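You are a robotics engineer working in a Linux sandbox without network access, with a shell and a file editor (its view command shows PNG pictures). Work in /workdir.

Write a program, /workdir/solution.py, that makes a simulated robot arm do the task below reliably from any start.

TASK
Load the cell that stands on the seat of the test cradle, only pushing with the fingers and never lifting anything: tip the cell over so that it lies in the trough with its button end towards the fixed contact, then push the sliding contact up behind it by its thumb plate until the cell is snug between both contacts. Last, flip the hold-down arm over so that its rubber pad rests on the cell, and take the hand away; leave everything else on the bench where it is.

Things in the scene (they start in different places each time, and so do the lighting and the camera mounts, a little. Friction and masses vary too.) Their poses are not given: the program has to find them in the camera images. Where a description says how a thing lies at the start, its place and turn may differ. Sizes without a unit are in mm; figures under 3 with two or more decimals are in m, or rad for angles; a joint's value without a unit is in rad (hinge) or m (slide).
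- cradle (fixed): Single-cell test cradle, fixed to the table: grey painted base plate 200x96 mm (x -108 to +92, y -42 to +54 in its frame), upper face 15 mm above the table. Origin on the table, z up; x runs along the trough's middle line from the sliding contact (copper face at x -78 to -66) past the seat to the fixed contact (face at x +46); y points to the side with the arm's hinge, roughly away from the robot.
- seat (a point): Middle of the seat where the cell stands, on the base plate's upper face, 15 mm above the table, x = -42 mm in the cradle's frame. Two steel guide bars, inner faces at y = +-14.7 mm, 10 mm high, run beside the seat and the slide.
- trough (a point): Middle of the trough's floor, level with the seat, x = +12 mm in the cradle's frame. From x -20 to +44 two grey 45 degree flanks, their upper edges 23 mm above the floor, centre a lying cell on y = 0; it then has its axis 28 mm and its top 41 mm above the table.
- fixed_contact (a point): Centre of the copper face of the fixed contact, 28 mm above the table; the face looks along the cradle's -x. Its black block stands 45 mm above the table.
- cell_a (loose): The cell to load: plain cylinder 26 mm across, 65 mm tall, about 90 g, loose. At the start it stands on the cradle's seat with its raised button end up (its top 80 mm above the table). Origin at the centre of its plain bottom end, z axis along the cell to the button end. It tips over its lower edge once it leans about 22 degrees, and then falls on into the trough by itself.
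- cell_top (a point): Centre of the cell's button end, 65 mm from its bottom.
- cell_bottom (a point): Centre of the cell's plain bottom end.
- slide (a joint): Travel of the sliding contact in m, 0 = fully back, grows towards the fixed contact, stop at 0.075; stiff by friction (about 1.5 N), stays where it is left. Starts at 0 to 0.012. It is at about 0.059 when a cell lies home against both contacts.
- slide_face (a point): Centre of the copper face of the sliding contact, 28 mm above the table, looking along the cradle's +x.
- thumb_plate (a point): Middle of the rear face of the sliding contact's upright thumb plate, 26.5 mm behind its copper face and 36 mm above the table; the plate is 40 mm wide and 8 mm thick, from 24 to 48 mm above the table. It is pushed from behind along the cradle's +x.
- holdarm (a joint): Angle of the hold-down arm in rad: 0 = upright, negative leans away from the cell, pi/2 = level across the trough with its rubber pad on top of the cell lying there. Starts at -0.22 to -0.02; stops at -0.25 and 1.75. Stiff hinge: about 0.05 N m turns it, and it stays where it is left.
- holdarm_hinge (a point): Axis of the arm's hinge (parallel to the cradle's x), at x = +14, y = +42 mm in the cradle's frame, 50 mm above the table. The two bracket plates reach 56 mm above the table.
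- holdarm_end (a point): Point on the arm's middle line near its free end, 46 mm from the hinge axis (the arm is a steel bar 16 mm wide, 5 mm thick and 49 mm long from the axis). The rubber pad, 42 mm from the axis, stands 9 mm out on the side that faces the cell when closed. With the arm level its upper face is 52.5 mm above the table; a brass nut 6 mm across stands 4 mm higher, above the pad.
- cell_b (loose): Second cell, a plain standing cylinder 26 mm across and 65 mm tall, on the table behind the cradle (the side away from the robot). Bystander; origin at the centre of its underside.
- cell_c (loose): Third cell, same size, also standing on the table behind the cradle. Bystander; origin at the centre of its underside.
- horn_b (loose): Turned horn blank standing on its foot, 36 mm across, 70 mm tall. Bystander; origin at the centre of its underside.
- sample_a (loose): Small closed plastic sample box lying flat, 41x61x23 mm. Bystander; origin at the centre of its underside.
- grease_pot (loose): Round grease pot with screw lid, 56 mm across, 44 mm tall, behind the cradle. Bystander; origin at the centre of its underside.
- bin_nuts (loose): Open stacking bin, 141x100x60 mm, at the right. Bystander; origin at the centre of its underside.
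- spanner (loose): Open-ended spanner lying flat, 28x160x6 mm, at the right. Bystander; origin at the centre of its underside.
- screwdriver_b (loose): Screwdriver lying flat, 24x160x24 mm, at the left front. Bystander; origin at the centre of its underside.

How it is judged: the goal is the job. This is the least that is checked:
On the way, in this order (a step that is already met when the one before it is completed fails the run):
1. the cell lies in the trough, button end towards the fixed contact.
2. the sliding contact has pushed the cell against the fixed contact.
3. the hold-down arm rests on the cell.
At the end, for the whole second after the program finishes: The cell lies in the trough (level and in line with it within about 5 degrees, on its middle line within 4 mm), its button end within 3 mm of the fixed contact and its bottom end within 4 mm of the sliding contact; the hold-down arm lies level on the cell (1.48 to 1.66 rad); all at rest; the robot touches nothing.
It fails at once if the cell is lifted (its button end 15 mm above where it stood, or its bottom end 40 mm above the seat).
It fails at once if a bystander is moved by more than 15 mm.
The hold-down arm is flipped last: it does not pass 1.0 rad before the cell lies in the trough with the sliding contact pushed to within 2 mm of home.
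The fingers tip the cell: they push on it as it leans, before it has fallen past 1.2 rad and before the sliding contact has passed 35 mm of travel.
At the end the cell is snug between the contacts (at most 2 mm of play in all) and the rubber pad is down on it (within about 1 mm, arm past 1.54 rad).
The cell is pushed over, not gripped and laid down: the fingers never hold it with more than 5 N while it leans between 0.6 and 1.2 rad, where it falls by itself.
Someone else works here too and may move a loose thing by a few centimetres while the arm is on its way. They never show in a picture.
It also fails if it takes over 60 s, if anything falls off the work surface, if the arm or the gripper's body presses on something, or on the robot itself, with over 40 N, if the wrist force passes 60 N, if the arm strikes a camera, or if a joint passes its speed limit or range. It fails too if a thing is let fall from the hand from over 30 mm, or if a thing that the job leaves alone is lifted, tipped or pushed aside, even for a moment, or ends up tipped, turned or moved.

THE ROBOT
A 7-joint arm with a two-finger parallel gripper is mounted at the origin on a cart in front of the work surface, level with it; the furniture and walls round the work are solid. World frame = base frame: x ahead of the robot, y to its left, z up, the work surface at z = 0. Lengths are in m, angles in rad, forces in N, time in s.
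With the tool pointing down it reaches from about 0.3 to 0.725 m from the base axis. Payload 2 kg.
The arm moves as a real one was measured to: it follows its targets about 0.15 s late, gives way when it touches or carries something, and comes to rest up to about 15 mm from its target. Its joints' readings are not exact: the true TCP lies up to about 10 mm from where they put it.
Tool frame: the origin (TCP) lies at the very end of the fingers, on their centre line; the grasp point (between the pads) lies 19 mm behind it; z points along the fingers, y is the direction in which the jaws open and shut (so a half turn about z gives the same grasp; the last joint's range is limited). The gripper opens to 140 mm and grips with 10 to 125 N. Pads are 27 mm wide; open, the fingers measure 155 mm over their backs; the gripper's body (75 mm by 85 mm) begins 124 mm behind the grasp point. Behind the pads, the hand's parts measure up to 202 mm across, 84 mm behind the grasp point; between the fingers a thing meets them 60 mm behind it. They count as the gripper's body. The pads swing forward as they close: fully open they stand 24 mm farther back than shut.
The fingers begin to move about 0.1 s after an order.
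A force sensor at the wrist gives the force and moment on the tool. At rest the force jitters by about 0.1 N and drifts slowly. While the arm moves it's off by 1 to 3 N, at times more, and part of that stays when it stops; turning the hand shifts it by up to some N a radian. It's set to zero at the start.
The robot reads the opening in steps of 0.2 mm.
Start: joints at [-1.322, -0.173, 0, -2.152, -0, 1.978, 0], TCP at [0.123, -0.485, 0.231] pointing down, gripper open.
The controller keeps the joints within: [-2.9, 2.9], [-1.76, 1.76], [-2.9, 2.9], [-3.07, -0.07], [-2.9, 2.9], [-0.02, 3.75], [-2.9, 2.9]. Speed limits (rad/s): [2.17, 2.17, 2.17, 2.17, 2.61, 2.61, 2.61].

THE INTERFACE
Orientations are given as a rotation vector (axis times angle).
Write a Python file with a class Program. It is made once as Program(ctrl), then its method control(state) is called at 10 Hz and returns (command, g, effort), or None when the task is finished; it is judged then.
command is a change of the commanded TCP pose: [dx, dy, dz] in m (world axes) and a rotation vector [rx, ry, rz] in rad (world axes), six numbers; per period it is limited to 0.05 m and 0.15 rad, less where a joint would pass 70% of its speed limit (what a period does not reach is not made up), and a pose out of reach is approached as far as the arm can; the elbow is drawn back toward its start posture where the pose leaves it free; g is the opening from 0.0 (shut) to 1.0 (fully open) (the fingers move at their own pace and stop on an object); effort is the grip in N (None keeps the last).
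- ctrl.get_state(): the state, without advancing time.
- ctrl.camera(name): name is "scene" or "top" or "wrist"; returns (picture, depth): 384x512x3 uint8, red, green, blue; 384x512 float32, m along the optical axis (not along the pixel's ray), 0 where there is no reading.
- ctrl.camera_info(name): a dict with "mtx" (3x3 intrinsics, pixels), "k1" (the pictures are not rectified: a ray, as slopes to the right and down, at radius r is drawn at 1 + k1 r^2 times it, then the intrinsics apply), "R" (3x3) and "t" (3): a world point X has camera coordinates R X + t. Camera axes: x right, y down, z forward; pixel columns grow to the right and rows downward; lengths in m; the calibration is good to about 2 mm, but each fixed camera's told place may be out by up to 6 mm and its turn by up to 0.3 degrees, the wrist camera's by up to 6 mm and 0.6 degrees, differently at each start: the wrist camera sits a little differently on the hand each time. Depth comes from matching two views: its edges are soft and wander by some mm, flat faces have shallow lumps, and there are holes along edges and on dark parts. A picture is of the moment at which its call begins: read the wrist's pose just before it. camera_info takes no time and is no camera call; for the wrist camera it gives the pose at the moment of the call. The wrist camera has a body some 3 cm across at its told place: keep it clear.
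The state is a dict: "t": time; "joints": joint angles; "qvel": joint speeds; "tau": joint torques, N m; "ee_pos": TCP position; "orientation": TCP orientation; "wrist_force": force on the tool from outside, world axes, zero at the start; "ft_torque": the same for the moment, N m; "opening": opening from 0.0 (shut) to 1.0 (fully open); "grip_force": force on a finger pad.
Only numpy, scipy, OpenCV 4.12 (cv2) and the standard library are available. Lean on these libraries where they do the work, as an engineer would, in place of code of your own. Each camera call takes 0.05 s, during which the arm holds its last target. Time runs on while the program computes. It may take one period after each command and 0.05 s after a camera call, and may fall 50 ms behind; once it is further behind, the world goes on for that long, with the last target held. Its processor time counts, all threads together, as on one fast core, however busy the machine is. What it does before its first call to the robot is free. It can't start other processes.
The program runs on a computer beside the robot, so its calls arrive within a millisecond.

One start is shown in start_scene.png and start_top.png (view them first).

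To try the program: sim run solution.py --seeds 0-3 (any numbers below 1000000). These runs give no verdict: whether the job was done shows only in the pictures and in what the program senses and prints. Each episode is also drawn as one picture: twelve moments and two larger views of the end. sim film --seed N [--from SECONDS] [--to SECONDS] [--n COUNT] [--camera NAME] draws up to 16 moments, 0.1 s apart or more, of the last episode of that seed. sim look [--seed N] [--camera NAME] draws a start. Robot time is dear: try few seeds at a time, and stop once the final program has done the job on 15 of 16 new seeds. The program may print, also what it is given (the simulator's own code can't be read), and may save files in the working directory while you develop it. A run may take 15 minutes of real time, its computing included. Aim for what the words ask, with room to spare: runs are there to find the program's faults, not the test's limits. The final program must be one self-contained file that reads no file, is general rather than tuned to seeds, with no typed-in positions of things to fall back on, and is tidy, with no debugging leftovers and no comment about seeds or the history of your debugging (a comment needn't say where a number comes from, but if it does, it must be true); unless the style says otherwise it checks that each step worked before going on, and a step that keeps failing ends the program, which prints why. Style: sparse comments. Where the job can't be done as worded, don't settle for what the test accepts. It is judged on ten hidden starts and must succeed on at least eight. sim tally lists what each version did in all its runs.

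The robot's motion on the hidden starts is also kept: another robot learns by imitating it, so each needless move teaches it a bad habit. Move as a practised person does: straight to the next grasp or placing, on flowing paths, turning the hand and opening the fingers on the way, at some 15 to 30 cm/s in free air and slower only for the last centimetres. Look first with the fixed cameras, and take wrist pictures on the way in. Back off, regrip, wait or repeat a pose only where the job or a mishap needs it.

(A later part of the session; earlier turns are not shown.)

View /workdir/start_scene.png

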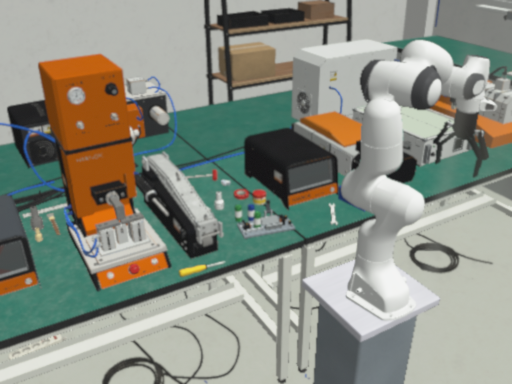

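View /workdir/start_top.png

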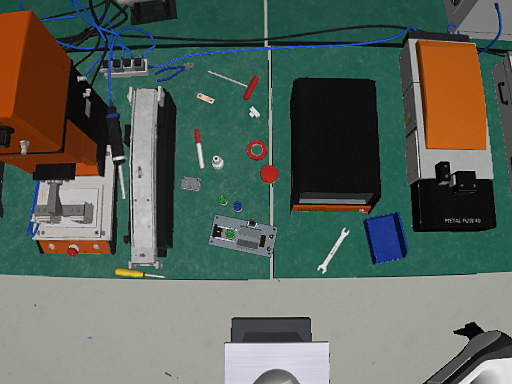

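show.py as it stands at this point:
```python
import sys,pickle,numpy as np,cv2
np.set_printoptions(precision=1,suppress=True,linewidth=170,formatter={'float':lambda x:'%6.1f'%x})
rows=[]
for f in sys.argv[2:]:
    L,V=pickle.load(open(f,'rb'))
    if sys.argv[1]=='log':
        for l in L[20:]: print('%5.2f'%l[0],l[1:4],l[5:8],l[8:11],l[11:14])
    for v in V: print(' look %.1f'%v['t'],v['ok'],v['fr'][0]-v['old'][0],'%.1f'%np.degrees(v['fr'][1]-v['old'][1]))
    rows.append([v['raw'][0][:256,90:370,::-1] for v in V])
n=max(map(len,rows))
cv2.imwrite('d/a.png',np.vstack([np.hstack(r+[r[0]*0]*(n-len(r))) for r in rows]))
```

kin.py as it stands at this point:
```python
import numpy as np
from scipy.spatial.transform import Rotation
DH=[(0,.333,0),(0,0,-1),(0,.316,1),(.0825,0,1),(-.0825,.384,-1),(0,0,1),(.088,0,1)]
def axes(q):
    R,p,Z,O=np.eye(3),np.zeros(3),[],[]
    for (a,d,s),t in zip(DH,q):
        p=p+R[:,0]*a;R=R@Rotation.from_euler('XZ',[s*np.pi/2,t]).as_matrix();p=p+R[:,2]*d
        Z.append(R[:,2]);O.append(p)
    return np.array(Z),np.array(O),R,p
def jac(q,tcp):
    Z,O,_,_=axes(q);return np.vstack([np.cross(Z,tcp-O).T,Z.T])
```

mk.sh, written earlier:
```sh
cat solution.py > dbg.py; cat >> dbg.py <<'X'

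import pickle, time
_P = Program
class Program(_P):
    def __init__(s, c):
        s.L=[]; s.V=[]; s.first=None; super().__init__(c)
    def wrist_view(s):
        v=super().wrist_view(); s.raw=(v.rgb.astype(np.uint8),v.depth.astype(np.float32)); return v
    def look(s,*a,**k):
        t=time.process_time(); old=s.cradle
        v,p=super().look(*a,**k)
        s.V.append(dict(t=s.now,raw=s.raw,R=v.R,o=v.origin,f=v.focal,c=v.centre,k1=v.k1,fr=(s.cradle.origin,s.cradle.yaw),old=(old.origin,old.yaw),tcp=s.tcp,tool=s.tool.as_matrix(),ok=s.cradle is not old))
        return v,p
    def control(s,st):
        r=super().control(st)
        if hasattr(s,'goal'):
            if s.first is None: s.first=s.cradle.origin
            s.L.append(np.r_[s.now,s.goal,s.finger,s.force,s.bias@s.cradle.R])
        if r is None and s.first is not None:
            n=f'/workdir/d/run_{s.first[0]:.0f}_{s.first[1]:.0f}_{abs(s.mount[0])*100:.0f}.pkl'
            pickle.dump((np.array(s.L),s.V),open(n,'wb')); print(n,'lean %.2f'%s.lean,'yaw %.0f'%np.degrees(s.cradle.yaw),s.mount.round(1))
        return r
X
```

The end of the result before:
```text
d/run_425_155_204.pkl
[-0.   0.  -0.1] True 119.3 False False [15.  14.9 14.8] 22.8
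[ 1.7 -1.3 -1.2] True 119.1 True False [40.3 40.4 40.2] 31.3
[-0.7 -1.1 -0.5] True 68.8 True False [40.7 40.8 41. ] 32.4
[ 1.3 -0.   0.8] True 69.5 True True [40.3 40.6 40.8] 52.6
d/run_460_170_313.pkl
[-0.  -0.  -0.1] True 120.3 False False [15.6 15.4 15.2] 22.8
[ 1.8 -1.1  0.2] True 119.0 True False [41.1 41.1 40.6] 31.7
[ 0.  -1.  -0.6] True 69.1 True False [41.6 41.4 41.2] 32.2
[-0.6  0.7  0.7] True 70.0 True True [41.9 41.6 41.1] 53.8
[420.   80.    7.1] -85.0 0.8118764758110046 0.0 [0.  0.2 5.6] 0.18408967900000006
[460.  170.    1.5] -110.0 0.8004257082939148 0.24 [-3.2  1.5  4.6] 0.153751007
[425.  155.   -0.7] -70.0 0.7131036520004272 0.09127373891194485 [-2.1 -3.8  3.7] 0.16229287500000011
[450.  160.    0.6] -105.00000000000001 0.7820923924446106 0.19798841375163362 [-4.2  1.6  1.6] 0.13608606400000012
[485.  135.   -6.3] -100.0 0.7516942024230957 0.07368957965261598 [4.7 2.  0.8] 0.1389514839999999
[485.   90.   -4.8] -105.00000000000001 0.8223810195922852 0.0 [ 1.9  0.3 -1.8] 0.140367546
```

```bash
cd /workdir; mkdir -p d/old; mv d/run* d/old; sh mk.sh; sim run dbg.py --seeds 2-5; python3 show.py log $(ls -t d/run*|head -1) ; python3 show.py x d/run* >/dev/null
```

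View /workdir/d/a.png

```text
seed 2: ran (13.85 s)
  peaks (forces smoothed over 0.04 s; joint_speed as a share of its limit): {'wrist_N': 16.02, 'joint_speed': 0.33}
  printed:
     look 3.1 True [-14. -21. 183.] shift [-0.1  5.1 -1. ] cell None False False gap nan
     look 3.5 True [-78.  -8. 147.] shift [-0.6 -0.4 -0.9] cell -40.9 False False gap 122.7
     look 5.7 True [-95.  -8.  72.] shift [1.  0.7 0.4] cell None True False gap 122.3
    press 8.7 True [-57.   10.6  39.8] [-7.4 -0.1 -0.5]
     look 9.2 True [-74.   5.  67.] shift [ 0.  -0.5 -0.6] cell None True False gap 69.4
    press 11.6 True [11.9  0.6 55.5] [ 1.7 -5.6 11.5]
     look 12.5 True [-21. -12. 154.] shift [ 0.4 -0.5  0.5] cell None True True gap 70.2
    Done: the cell is loaded and held down.
    /workdir/d/run_450_160_421.pkl lean 0.20 yaw -106 [-4.2  1.6  1.6]
seed 3: ran (12.25 s)
  peaks (forces smoothed over 0.04 s; joint_speed as a share of its limit): {'wrist_N': 16.05, 'joint_speed': 0.34}
  printed:
     look 2.8 True [-27. -45. 187.] shift [-2.3 14.  -5.7] cell -44.6 False False gap nan
     look 3.2 True [-80. -10. 144.] shift [ 0.3 -0.1 -1.3] cell -45.2 False False gap 117.4
     look 5.2 True [-83.  -4.  75.] shift [ 0.1 -1.3 -0.6] cell None True False gap 116.7
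    press 7.3 True [-58.1   2.4  36.6] [-8.2 -0.4 -1.5]
     look 7.8 True [-72.  15.  71.] shift [-0.  -0.2 -0.6] cell None True False gap 69.0
    press 9.9 True [ 13.8 -10.4  55.3] [-0.  -9.7 12.1]
     look 10.9 True [-20. -14. 156.] shift [0.3 0.2 1.2] cell None True True gap 69.8
    Done: the cell is loaded and held down.
    /workdir/d/run_420_80_1.pkl lean 0.00 yaw -86 [0.  0.2 5.6]
seed 4: ran (13.05 s)
  peaks (forces smoothed over 0.04 s; joint_speed as a share of its limit): {'wrist_N': 16.33, 'joint_speed': 0.3}
  printed:
     look 3.0 True [-27. -35. 176.] shift [ 0.2 16.7  4.1] cell -40.2 False False gap nan
     look 3.4 True [-76. -10. 157.] shift [-0.2  0.2 -0.8] cell -41.7 False False gap 116.3
     look 5.4 True [-81.  -7.  77.] shift [ 0.  -1.2 -0.4] cell None True False gap 115.6
    press 8.2 True [-55.6   1.9  36.9] [-8.9 -0.1 -0.9]
     look 8.8 True [-77.   9.  72.] shift [ 0.   0.1 -0.2] cell None True False gap 69.0
    press 10.8 True [ 16.  -10.9  56.3] [ 2.  -7.3 10.2]
     look 11.7 True [-22. -12. 156.] shift [ 1.5 -0.2  0.8] cell None True True gap 70.1
    Done: the cell is loaded and held down.
    /workdir/d/run_485_90_182.pkl lean 0.00 yaw -105 [ 1.8  0.3 -1.8]
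seed 5: ran (12.7 s, 0.05 s of it while the program computed)
  peaks (forces smoothed over 0.04 s; joint_speed as a share of its limit): {'wrist_N': 15.1, 'joint_speed': 0.31}
  printed:
     look 3.1 True [-24. -31. 175.] shift [1.6 9.  6. ] cell None False False gap nan
     look 3.5 True [-76.  -6. 158.] shift [-0.7  0.1 -0.9] cell -44.2 False False gap 125.7
     look 5.5 True [-88.  -0.  81.] shift [ 1.6 -0.8 -0.4] cell None True False gap 124.7
    press 7.9 True [-58.4   1.4  35.6] [-8.1  1.2 -3.1]
     look 8.4 True [-71.  14.  76.] shift [-0.  -0.2 -0.2] cell None True False gap 69.2
    press 10.4 True [ 15.6 -10.8  55.9] [ 1.  -7.8  7.8]
     look 11.3 True [-21. -13. 156.] shift [-0.1  0.3  0.8] cell None True True gap 70.2
    Done: the cell is loaded and held down.
    /workdir/d/run_485_135_464.pkl lean 0.07 yaw -98 [4.6 2.  0.8]
seed 2 drawn, picture: /workdir/pics/film_14_2.png
seed 3 drawn, picture: /workdir/pics/film_14_3.png
seed 4 drawn, picture: /workdir/pics/film_14_4.png
seed 5 drawn, picture: /workdir/pics/film_14_5.png
4 run
 2.10 [ 184.1  -49.7  193.0] [ 251.1  -70.3  197.9] [  -0.8   -0.1   -1.5] [   1.4   -1.4    1.4]
 2.20 [ 156.8  -44.5  191.1] [ 225.6  -58.6  199.2] [  -1.8   -1.4   -1.9] [   1.4   -1.3    1.2]
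 2.30 [ 129.6  -39.3  189.2] [ 197.5  -49.4  200.8] [  -0.5    1.8    0.5] [   1.5   -1.5    0.9]
 2.40 [ 102.7  -34.2  187.4] [ 168.7  -44.3  199.3] [  -0.5   -3.0    0.8] [   1.5   -1.6    0.5]
 2.50 [  76.1  -29.2  185.6] [ 140.6  -40.8  195.7] [   0.2   -0.7   -0.3] [   1.7   -1.6    0.3]
 2.60 [  50.1  -24.2  183.8] [ 113.3  -37.1  192.4] [  -0.6   -0.4    0.2] [   1.8   -1.6    0.1]
 2.70 [  24.9  -19.4  181.8] [  87.4  -32.4  190.4] [   0.9   -1.3   -0.6] [   1.9   -1.6   -0.1]
 2.80 [   0.8  -14.9  179.5] [  60.8  -27.6  189.1] [   0.6   -1.7   -2.6] [   2.0   -1.5   -0.3]
 2.90 [ -22.1  -10.6  176.7] [  32.9  -24.0  187.5] [  -1.6   -2.6   -0.7] [   2.3   -1.4   -0.6]
 3.00 [ -43.2   -6.7  173.4] [   6.4  -21.0  185.2] [  -0.1   -0.2    0.8] [   2.7   -1.2   -0.8]
 3.10 [ -68.5   -2.2  164.5] [ -13.8  -21.4  183.1] [  -1.1   -0.5   -0.7] [   2.9   -1.0   -1.1]
 3.25 [ -77.1   -0.6  155.4] [ -40.8  -15.0  177.1] [  -0.3   -1.5    0.1] [   2.8   -0.8   -1.3]
 3.35 [ -80.0   -0.0  143.7] [ -55.6   -9.7  172.1] [   1.3    1.1    1.8] [   2.5   -0.6   -1.7]
 3.45 [ -79.6    0.0  128.7] [ -71.8   -5.7  163.6] [  -2.6   -0.7    2.4] [   2.6   -0.4   -2.0]
 3.55 [ -78.9    0.0  107.1] [ -77.6   -7.9  146.6] [  -2.3    0.1    0.8] [   2.7    0.2   -1.7]
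 3.70 [ -78.4    0.0   93.8] [ -75.3  -10.9  115.4] [   0.8   -0.4   -0.9] [   2.3    1.2   -0.4]
 3.80 [ -78.0    0.0   81.4] [ -73.7   -8.1  102.6] [  -1.0   -0.3    1.4] [   1.8    2.0    0.8]
 3.90 [ -77.6    0.0   72.2] [ -73.4   -6.0   92.0] [  -0.2   -0.8    0.6] [   1.3    2.6    1.7]
 4.00 [ -77.5    0.0   69.1] [ -74.6   -5.7   82.7] [  -1.6    0.1    0.3] [   1.0    3.2    2.3]
 4.10 [ -77.5    0.0   69.0] [ -75.4   -6.4   72.8] [   0.4   -0.6   -0.6] [   0.7    4.0    2.9]
 4.20 [ -77.5    0.0   69.0] [ -76.6   -5.0   66.0] [  -0.7   -1.5   -0.5] [   0.5    4.7    3.7]
 4.30 [ -74.5    0.0   69.0] [ -77.7   -0.8   66.1] [   0.2   -0.6   -0.7] [   0.6    4.8    4.2]
 4.40 [ -68.5    0.0   69.5] [ -79.9    4.5   69.9] [  -0.9   -0.3    0.6] [   1.0    4.1    4.1]
 4.50 [ -62.6    0.0   70.6] [ -77.9    5.8   70.6] [  -2.1   -1.8    1.4] [   1.4    3.3    3.9]
 4.60 [ -56.8    0.0   72.2] [ -69.8    4.6   69.4] [  -0.6   -0.2    0.3] [   1.2    2.6    3.9]
 4.70 [ -50.9    0.0   73.2] [ -60.5    3.5   69.4] [   0.8   -0.4    0.4] [   0.5    2.2    4.0]
 4.80 [ -45.0    0.0   74.1] [ -55.0    3.7   72.3] [  -0.5   -0.2   -0.6] [  -0.2    1.7    3.8]
 4.90 [ -39.2    0.0   74.8] [ -52.0    4.1   75.8] [  -0.2   -0.5    0.1] [  -0.4    1.1    3.4]
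 5.00 [ -37.4    0.0   75.0] [ -48.4    3.4   77.3] [  -0.7   -1.2   -1.3] [  -0.4    0.6    2.9]
 5.10 [ -40.4    0.0   75.0] [ -41.9    2.2   76.5] [   0.2    0.4   -1.1] [  -0.5    0.3    2.6]
 5.20 [ -49.4    0.0   75.2] [ -35.4    1.7   75.1] [   0.5   -0.5   -1.2] [  -1.0    0.1    2.6]
 5.30 [ -64.4    0.0   75.3] [ -34.9    1.3   74.6] [   0.8   -0.7   -0.8] [  -1.8   -0.1    2.6]
 5.40 [ -82.1    0.0   75.3] [ -43.3   -1.5   74.9] [  -0.9   -0.9    0.2] [  -2.1    0.1    2.6]
 5.50 [ -99.6    0.0   75.0] [ -58.0   -7.7   74.2] [   0.7   -3.0    0.0] [  -2.1    0.8    2.7]
 5.60 [-115.2    0.0   73.9] [ -75.4  -11.8   71.9] [  -1.9   -2.8    0.4] [  -1.9    1.8    3.0]
 5.70 [-126.6    0.0   66.8] [ -94.9   -7.7   72.3] [  -0.2   -0.2   -0.8] [  -1.6    2.3    3.2]
 5.85 [-127.5    0.0   57.5] [-118.2    2.8   79.4] [   0.7   -0.2    1.1] [  -1.2    2.0    2.5]
 5.95 [-127.2    0.0   46.4] [-126.0    3.9   78.0] [  -0.7    0.4    1.9] [  -0.8    1.5    1.3]
 6.05 [-126.7    0.0   37.8] [-127.1   -4.7   63.9] [  -1.1   -2.7    4.1] [  -0.7    2.0    0.9]
 6.15 [-126.6    0.0   35.0] [-123.1  -13.8   41.2] [  -1.6   -2.8   -1.6] [  -1.2    3.6    2.2]
 6.25 [-126.6    0.0   35.0] [-121.5  -13.5   25.7] [   1.6   -2.1   -2.6] [  -2.0    5.3    4.4]
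 6.35 [-126.6    0.0   35.0] [-125.6   -1.2   27.1] [  -2.4   -2.6   -2.5] [  -2.1    5.5    5.8]
 6.45 [-126.6    0.0   35.0] [-133.9   14.1   40.1] [  -0.9    2.1    2.1] [  -1.0    3.4    5.1]
 6.55 [-126.6    0.0   35.0] [-137.2   17.0   47.5] [  -0.7    1.7    1.2] [   0.6    0.8    3.2]
 6.65 [-126.6    0.0   35.0] [-133.5    6.8   44.1] [   0.6   -0.0   -0.9] [   1.6   -0.2    1.9]
 6.75 [-126.6    0.0   35.0] [-125.7   -9.1   33.1] [  -0.8   -0.7   -1.1] [   1.5    1.2    2.2]
 6.85 [-126.6    0.0   35.0] [-122.1  -12.9   27.9] [   0.7   -2.4   -1.8] [   0.8    3.1    3.2]
 6.95 [-123.6    0.0   35.0] [-124.4   -2.3   34.0] [   0.2   -0.4    0.3] [   0.5    3.4    3.4]
 7.05 [-115.3    0.0   35.0] [-128.8   10.4   43.8] [  -1.1    1.0    2.2] [   0.9    1.9    2.1]
 7.15 [-106.4    0.0   35.0] [-128.2   11.6   45.0] [  -0.9    2.3    3.0] [   1.4    0.2    0.6]
 7.25 [ -97.5    0.0   35.0] [-120.9    1.5   36.2] [   0.3    0.0    2.7] [   1.7    0.0    0.4]
 7.35 [ -88.8    0.0   35.0] [-110.7   -8.8   25.8] [  -5.3    1.5    2.4] [   1.7    1.1    1.6]
 7.45 [ -80.4    0.0   35.0] [-105.2   -7.9   26.3] [  -1.2   -2.0   -1.8] [   2.1    2.0    2.6]
 7.55 [ -72.8    0.0   35.0] [ -99.7    0.3   34.0] [  -1.3   -0.8   -0.7] [   2.9    2.0    2.8]
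 7.65 [ -66.3    0.0   35.0] [ -95.3   10.4   46.7] [  -1.8    0.7    1.8] [   4.2    0.7    1.3]
 7.75 [ -61.0    0.0   35.0] [ -86.1   11.0   49.1] [  -2.6    1.7    3.0] [   5.4   -0.7   -0.5]
 7.85 [ -58.0    0.0   35.0] [ -72.6    4.3   40.1] [  -0.2    0.1    2.4] [   5.8   -1.3   -1.2]
 7.95 [ -58.0    0.0   35.0] [ -57.9   -4.1   28.9] [   0.0   -2.0    0.5] [   4.9   -0.7   -0.4]
 8.05 [ -58.0    0.0   35.0] [ -57.7   -3.3   28.7] [  -4.0   -1.6   -2.0] [   4.9   -0.7   -0.4]
 8.15 [ -58.0    0.0   35.0] [ -59.1    1.8   32.8] [   1.0   -0.0    0.7] [   4.9   -0.7   -0.4]
 8.25 [ -58.0    0.0   35.0] [ -59.8    9.4   38.8] [  -1.1    0.3    1.8] [   4.9   -0.7   -0.4]
 8.35 [ -58.0    0.0   35.0] [ -57.2   11.0   39.9] [  -5.4   -1.6    0.6] [   4.9   -0.7   -0.4]
 8.45 [ -58.0    0.0   35.0] [ -57.3   10.6   39.8] [  -3.8   -0.1    0.9] [   4.9   -0.7   -0.4]
 8.55 [ -58.0    0.0   35.0] [ -57.2   10.6   39.8] [  -5.4   -0.4    0.5] [   4.9   -0.7   -0.4]
 8.65 [ -60.0    0.1   37.2] [ -57.0   10.6   39.8] [  -7.4   -0.1   -0.5] [   4.8   -2.3   -1.1]
 8.75 [ -63.6    0.8   45.3] [ -57.0   10.5   39.8] [  -7.3    1.2   -1.4] [   4.6   -3.9   -1.8]
 8.85 [ -64.7    2.6   59.0] [ -58.2    6.0   38.4] [   1.8   -0.1    0.5] [   4.4   -4.7   -2.0]
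 8.95 [ -63.1    5.7   70.0] [ -65.3   -1.3   39.2] [   0.5   -2.3   -1.9] [   4.8   -4.5   -1.6]
 9.05 [ -59.0   14.1   78.4] [ -73.5   -2.5   49.5] [  -0.6   -1.7   -0.2] [   5.9   -4.0   -1.3]
 9.15 [ -47.5   37.0   85.7] [ -73.5    5.0   67.4] [  -0.8    0.4   -0.2] [   7.0   -4.0   -1.6]
 9.30 [ -37.3   52.6   87.5] [ -56.4   23.2   88.6] [   0.2    1.4    2.8] [   6.8   -4.6   -2.6]
 9.40 [ -23.4   63.6   88.2] [ -41.2   31.3   89.0] [  -0.9   -0.8    2.9] [   6.0   -4.8   -3.0]
 9.50 [  -7.4   69.7   88.1] [ -27.5   41.2   83.0] [   2.1   -0.4   -0.9] [   4.9   -4.5   -2.8]
 9.60 [   5.5   71.7   87.5] [ -18.9   53.8   79.1] [   1.0    1.3   -1.0] [   4.0   -4.2   -2.1]
 9.70 [  12.6   72.0   87.1] [  -8.0   64.5   79.1] [   0.5    1.8    0.9] [   3.4   -4.1   -1.3]
 9.80 [  14.0   72.0   87.0] [   5.0   72.5   81.6] [   1.6    0.9   -0.1] [   2.7   -4.3   -0.6]
 9.90 [  14.0   69.0   87.0] [  14.0   77.3   85.1] [   0.2    0.1    0.6] [   1.9   -5.1   -0.3]
10.00 [  14.0   60.8   87.0] [  17.8   75.2   86.5] [  -1.0   -1.5    1.6] [   1.1   -5.6   -0.3]
10.10 [  14.0   51.8   87.0] [  16.5   69.1   85.7] [  -0.1    0.2   -0.2] [   0.7   -5.5   -0.1]
10.20 [  14.0   42.8   87.0] [  11.7   60.4   84.9] [   0.0   -1.3    0.2] [   1.0   -5.0    0.2]
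10.30 [  14.0   33.8   87.0] [   7.1   51.4   85.2] [  -1.2    0.2   -0.8] [   1.9   -4.4    0.4]
10.40 [  14.0   24.8   86.6] [   8.2   45.2   86.2] [  -3.0   -0.1   -0.6] [   2.6   -4.2    0.5]
10.50 [  14.0   16.1   84.7] [  11.5   39.3   87.4] [  -2.7    0.6    0.6] [   2.9   -4.3    0.5]
10.60 [  14.0    8.8   80.3] [  14.3   30.8   87.4] [  -1.8    1.0    0.1] [   2.9   -4.5    0.4]
10.70 [  14.0    3.5   74.1] [  15.1   19.7   85.8] [  -3.2    1.0    0.5] [   2.7   -4.4    0.3]
10.80 [  14.0    0.9   67.5] [  14.1    8.6   82.7] [  -0.8   -0.5    1.6] [   2.7   -3.9    0.2]
10.90 [  14.0    0.2   61.7] [  13.6    0.0   77.8] [  -1.7   -0.7    3.5] [   2.8   -3.0    0.1]
11.00 [  14.0    0.0   56.9] [  16.2   -6.8   69.0] [  -2.3   -1.2    1.5] [   2.5   -1.8    0.4]
11.10 [  14.0    0.0   55.5] [  18.7  -10.5   58.2] [  -1.3   -3.3    0.5] [   1.9   -0.2    1.3]
11.20 [  14.0    0.0   55.5] [  17.8   -9.0   56.0] [  -1.2   -3.3    1.3] [   1.9   -0.2    1.3]
11.30 [  14.0    0.0   55.5] [  13.8   -2.4   58.6] [  -1.3   -1.6    0.9] [   1.9   -0.2    1.3]
11.40 [  14.0    0.0   55.5] [  11.4    1.3   59.7] [  -1.1   -1.0    1.2] [   1.9   -0.2    1.3]
11.50 [  14.0    0.0   55.5] [  12.0    0.3   56.3] [  -1.1   -1.6    0.1] [   1.9   -0.2    1.3]
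11.60 [  13.9   -0.0   58.5] [  11.9    0.6   55.5] [   1.7   -5.6   11.5] [   2.2   -0.3    1.3]
11.70 [  12.9   -0.5   67.4] [  11.8    0.6   55.6] [   1.3   -5.1   10.8] [   2.5   -0.4    1.3]
11.80 [   9.4   -2.0   81.9] [  11.2    1.6   57.4] [  -1.1   -2.1   -0.3] [   2.9   -0.6    1.4]
11.90 [   3.7   -4.6   98.9] [   8.6    5.5   65.2] [  -1.1   -1.4    0.4] [   3.4   -1.4    1.2]
12.00 [  -3.5   -7.7  116.2] [   6.5    7.5   78.4] [   0.0   -0.4    0.4] [   3.8   -2.2    1.0]
12.10 [ -11.1  -11.1  132.4] [   2.7    5.1   95.5] [  -1.4   -0.8   -0.9] [   4.1   -2.9    0.6]
12.20 [ -16.6  -13.5  143.4] [  -3.9   -0.5  114.0] [   0.1    0.4    0.6] [   4.4   -3.3    0.1]
12.30 [ -19.5  -14.8  149.0] [ -11.7   -6.4  132.0] [  -1.3   -0.9    1.1] [   4.8   -3.6   -0.6]
12.40 [ -20.0  -15.0  150.0] [ -17.8  -10.5  146.5] [  -3.0   -2.0    2.2] [   5.2   -3.7   -1.6]
12.50 [ -20.0  -15.0  150.0] [ -20.5  -12.2  153.9] [  -0.8   -0.6    1.3] [   5.2   -3.7   -1.6]
 look 3.1 True [   4.9   -1.2   -1.0] -0.6
 look 3.5 True [  -0.2    0.7   -0.9] -0.1
 look 5.7 True [   0.4   -1.2    0.4] 0.1
 look 9.2 True [  -0.5    0.1   -0.6] -0.0
 look 12.5 True [  -0.6   -0.2    0.5] -0.0
```

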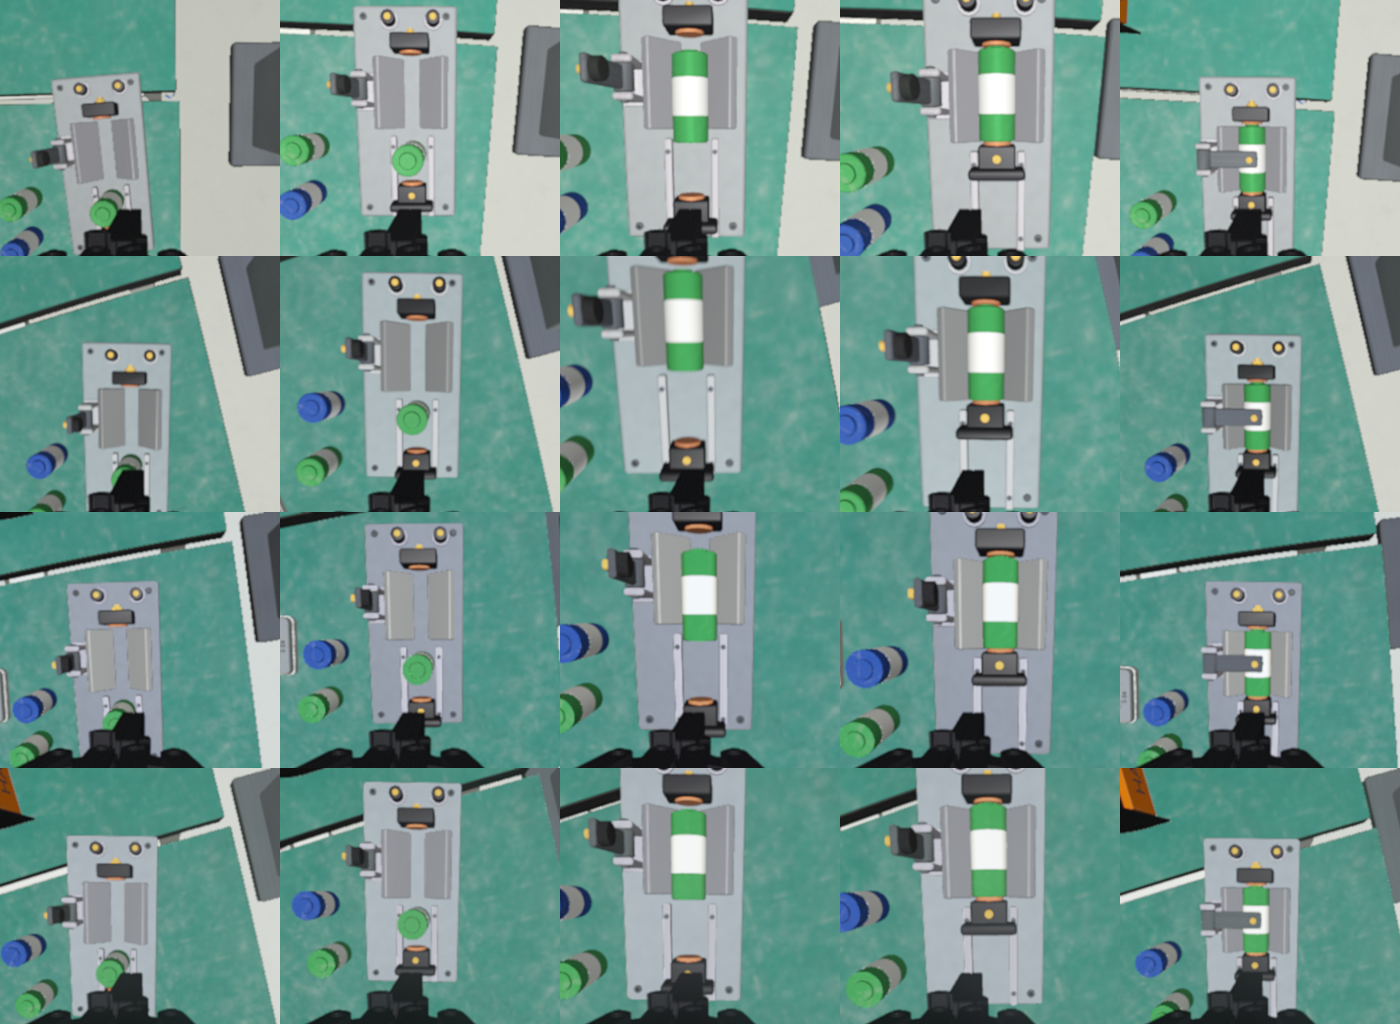

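```bash
cd /workdir; export OMP_NUM_THREADS=1 OPENBLAS_NUM_THREADS=1; cat > t7.py <<'E'
from kin import *
import pickle
from scipy.optimize import least_squares
from multiprocessing import Pool
np.set_printoptions(precision=4,suppress=True,linewidth=170)
st0=None
def load(f):
    log,_,b=pickle.load(open(f'd/{f}.pkl','rb'))
    st=log[50][0];OFF=axes(st['joints'])[2].T@Rotation.from_rotvec(st['orientation']).as_matrix()
    T=np.array([l[0]['t'] for l in log]);Q=np.array([l[0]['joints'] for l in log]);V=np.array([l[0]['qvel'] for l in log]);QC=[]
    for k,(st,p,r) in enumerate(log):
        q=Q[min(k+2,len(Q)-1)].copy()
        for _ in range(4):
            Z,O,R,o=axes(q);o=o+R[:,2]*.35087
            q+=np.linalg.pinv(jac(q,o))@np.r_[p-o,(Rotation.from_rotvec(r)*Rotation.from_matrix(R@OFF).inv()).as_rotvec()]
        QC.append(q)
    return T,Q,V,np.array(QC)
def sim(x,T,q0,QC,ramp):
    d,tau,al,off,delay=x;dt=.004;ts=np.arange(T[0],T[-1],dt)
    tt=np.c_[T,T+ramp].ravel();uu=np.c_[np.r_[QC[0],QC[:-1]],QC].ravel();u=np.interp(ts-delay,tt,uu)
    q=q0;v=0;o=[]
    for c in u.tolist():
        o.append(q);v=(v+dt*(c-off-q)/al);f=dt*d/al;v=(max(v-f,0) if v>0 else min(v+f,0))/(1+dt*tau/al);q+=dt*v
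    return np.interp(T,ts,o)
def job(a):
    f,j,ramp=a;T,Q,V,QC=load(f)
    r=least_squares(lambda x:sim(x,T,Q[0,j],QC[:,j],ramp)-Q[:,j],[.015,.15,.008,0,.03],x_scale=[.01,.05,.005,.01,.03],bounds=([0,.01,.0005,-.05,0],[.06,.4,.05,.05,.2]),diff_step=1e-2)
    return f,j+1,ramp,r.x,round(np.std(r.fun)*1e3,2)
with Pool(4) as p:
    for o in p.map(job,[(f,j,r) for j in (1,3,4,5,6) for f in ('dry426_154','dry462_170') for r in (.001,.099)]): print(*o)
E
python3 t7.py
```

```text
dry426_154 2 0.001 [ 0.0073  0.1499  0.0108 -0.0074  0.126 ] 5.5
dry426_154 2 0.099 [ 0.0075  0.1451  0.0114 -0.0074  0.0796] 5.5
dry462_170 2 0.001 [ 0.0143  0.1727  0.0186 -0.0048  0.078 ] 4.59
dry462_170 2 0.099 [ 0.0139  0.1141  0.0098 -0.005   0.0931] 4.35
dry426_154 4 0.001 [ 0.014   0.1738  0.013  -0.0003  0.0682] 4.72
dry426_154 4 0.099 [ 0.0134  0.102   0.0035 -0.0006  0.0958] 4.6
dry462_170 4 0.001 [ 0.0209  0.1589  0.0135 -0.0001  0.0683] 3.97
dry462_170 4 0.099 [0.0212 0.1715 0.0163 0.     0.005 ] 3.96
dry426_154 5 0.001 [ 0.0163  0.1565  0.0062 -0.0045  0.0661] 8.02
dry426_154 5 0.099 [ 0.0164  0.1139  0.0018 -0.0045  0.0609] 8.01
dry462_170 5 0.001 [ 0.0199  0.1559  0.009  -0.0059  0.0521] 5.16
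dry462_170 5 0.099 [ 0.0198  0.1246  0.005  -0.0058  0.0363] 5.14
dry426_154 6 0.001 [0.0263 0.1275 0.0089 0.0036 0.0147] 8.38
dry426_154 6 0.099 [0.0261 0.0799 0.0042 0.0035 0.0152] 8.36
dry462_170 6 0.001 [ 0.0255  0.1439  0.0064 -0.0065  0.0821] 10.49
dry462_170 6 0.099 [ 0.0256  0.1627  0.0088 -0.0066  0.0132] 10.53
dry426_154 7 0.001 [0.0239 0.2312 0.0122 0.0084 0.0366] 5.29
dry426_154 7 0.099 [0.024  0.1626 0.0011 0.0084 0.0559] 5.15
dry462_170 7 0.001 [0.0243 0.2413 0.0073 0.0074 0.0484] 6.56
dry462_170 7 0.099 [0.0245 0.1994 0.0007 0.0074 0.0401] 6.54
```

```bash
cd /workdir; export OMP_NUM_THREADS=1 OPENBLAS_NUM_THREADS=1; cat > plant.py <<'E'
from kin import *
MASS=[4.971,.647,3.229,3.588,1.226,1.667,.736+1.2]
COM=np.array([(.0039,.0021,-.0476),(-.0031,-.0287,.0035),(.0275,.0393,-.0665),(-.0532,.1044,.0275),(-.012,.0411,-.0384),(.0601,-.0141,-.0105),(.004,0,.14)])
INE=[.01,.015,.028,.025,.025,.004,.015]
def mats(q,x):
    R,p,Z,O=np.eye(3),np.zeros(3),[],[];M=np.eye(7)*x[7]
    for i,((a,d,s),t) in enumerate(zip(DH,q)):
        p=p+R[:,0]*a;c,n=np.cos(t),np.sin(t);ca,sa=(1,0) if s==0 else (0,s)
        R=R@np.array([[c,-n,0],[ca*n,ca*c,-sa],[sa*n,sa*c,ca]]);p=p+R[:,2]*d;Z.append(R[:,2]);O.append(p)
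        z=np.array(Z);Jv=np.cross(z,p+R@COM[i]-np.array(O));M[:i+1,:i+1]+=MASS[i]*Jv@Jv.T+INE[i]*z@z.T
    Jv=np.cross(z,p+R[:,2]*x[8]-np.array(O));A,B=Jv@Jv.T,z@z.T
    K=np.diag([40,30,50,25,35,25,10])*x[0]+x[1]*A+x[2]*B
    D=np.diag([4,6,5,5,3,2,1])*x[3]+x[4]*A+x[5]*B
    return M,K,D
def advance(q,v,u,x,T,dt=.01):
    M,K,D=mats(q,x);f=x[9:16];b=x[16:23];n=int(round(T/dt));A=M+dt*D;Ai=np.linalg.inv(A)
    for i in range(n):
        r=M@v+dt*(K@(u(i*dt+dt/2)-q)+b)
        for _ in range(2): v=np.linalg.solve(A+np.diag(dt*f/np.maximum(abs(v if _ else Ai@r*.5+v*.5),.002)),r)
        q=q+dt*v
    return q,v
X0=np.r_[1,750,15,1,37,2,.05,.1,.107,[.6,.8,.6,.9,.6,.5,.4],np.zeros(7)]
E
cat > t8.py <<'E'
exec(open('t7.py').read().split('def sim')[0])
from plant import *
DATA=[load(f) for f in ('dry426_154','dry462_170')]
def res(x,n):
    T,Q,V,QC=DATA[n];k0=34;q,v=Q[k0],V[k0];o=[]
    tt=np.c_[T,T+.03].ravel();uu=np.stack([np.r_[QC[:1],QC[:-1]],QC],1).reshape(-1,7)
    from scipy.interpolate import interp1d
    U=interp1d(tt,uu,axis=0)
    for k in range(k0,len(T)-1):
        us=U(T[k]+np.arange(16)*.01+.005-x[6]) if k<len(T)-3 else np.tile(QC[-1],(16,1))
        q,v=advance(q,v,lambda t:us[int(t/.01)],x,T[k+1]-T[k]);J=jac(q,axes(q)[3]+axes(q)[2][:,2]*.351)
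        q=q+(np.eye(7)-np.linalg.pinv(J)@J)@(Q[k+1]-q)*.5
        o.append(J@(q-Q[k+1])*[1e3,1e3,1e3,200,200,100])
    return np.array(o)
SC=np.r_[.3,200,5,.3,15,1,.03,.1,.05,[.3]*7,[.3]*7]
def f(a): return np.r_[res(X0+a[0]*SC,a[1]).ravel(),a[0]*1.5]
for n in (0,1):
    print('start',res(X0,n).std(0))
    with Pool(4) as p:
        def jacf(z):
            R=p.map(f,[(z,n)]+[(z+.05*e,n) for e in np.eye(23)]);return (np.array(R[1:])-R[0]).T/.05
        r=least_squares(lambda z:f((z,n)),np.zeros(23),jacf,bounds=(np.r_[-X0[:16]/SC[:16]+.01,[-9]*7],30),max_nfev=12)
    x=X0+r.x*SC;print(x[:9],'\n',x[9:16],x[16:],'\n',res(x,n).std(0));np.save(f'd/x{n}.npy',x)
E
time python3 t8.py
```

```text
start [3.5755 2.7104 1.6302 2.3353 1.5124 0.6192]
[  0.3916 490.5516  11.6369   0.3854  55.9871   2.8922   0.044    0.1329   0.1113] 
 [0.4963 0.8672 0.1138 0.6918 0.5306 0.6358 0.3891] [ 0.2658  0.4822 -0.0253 -0.3733  0.0298 -0.1709 -0.074 ] 
 [0.6044 0.4741 0.4856 0.426  0.3202 0.3664]
start [2.8564 2.9224 1.7979 2.2629 1.9752 0.5442]
[  0.5721 480.7657   9.7838   0.6439  49.9608   2.091    0.0545   0.1361   0.1253] 
 [0.5356 0.7694 0.3397 0.7045 0.7121 0.7184 0.3608] [ 0.2454  0.4842 -0.1368 -0.4082  0.0885 -0.0468 -0.0568] 
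 [0.8214 0.516  0.3563 0.3189 0.4738 0.2552]

real	0m52.318s
user	2m37.965s
sys	0m0.460s
```

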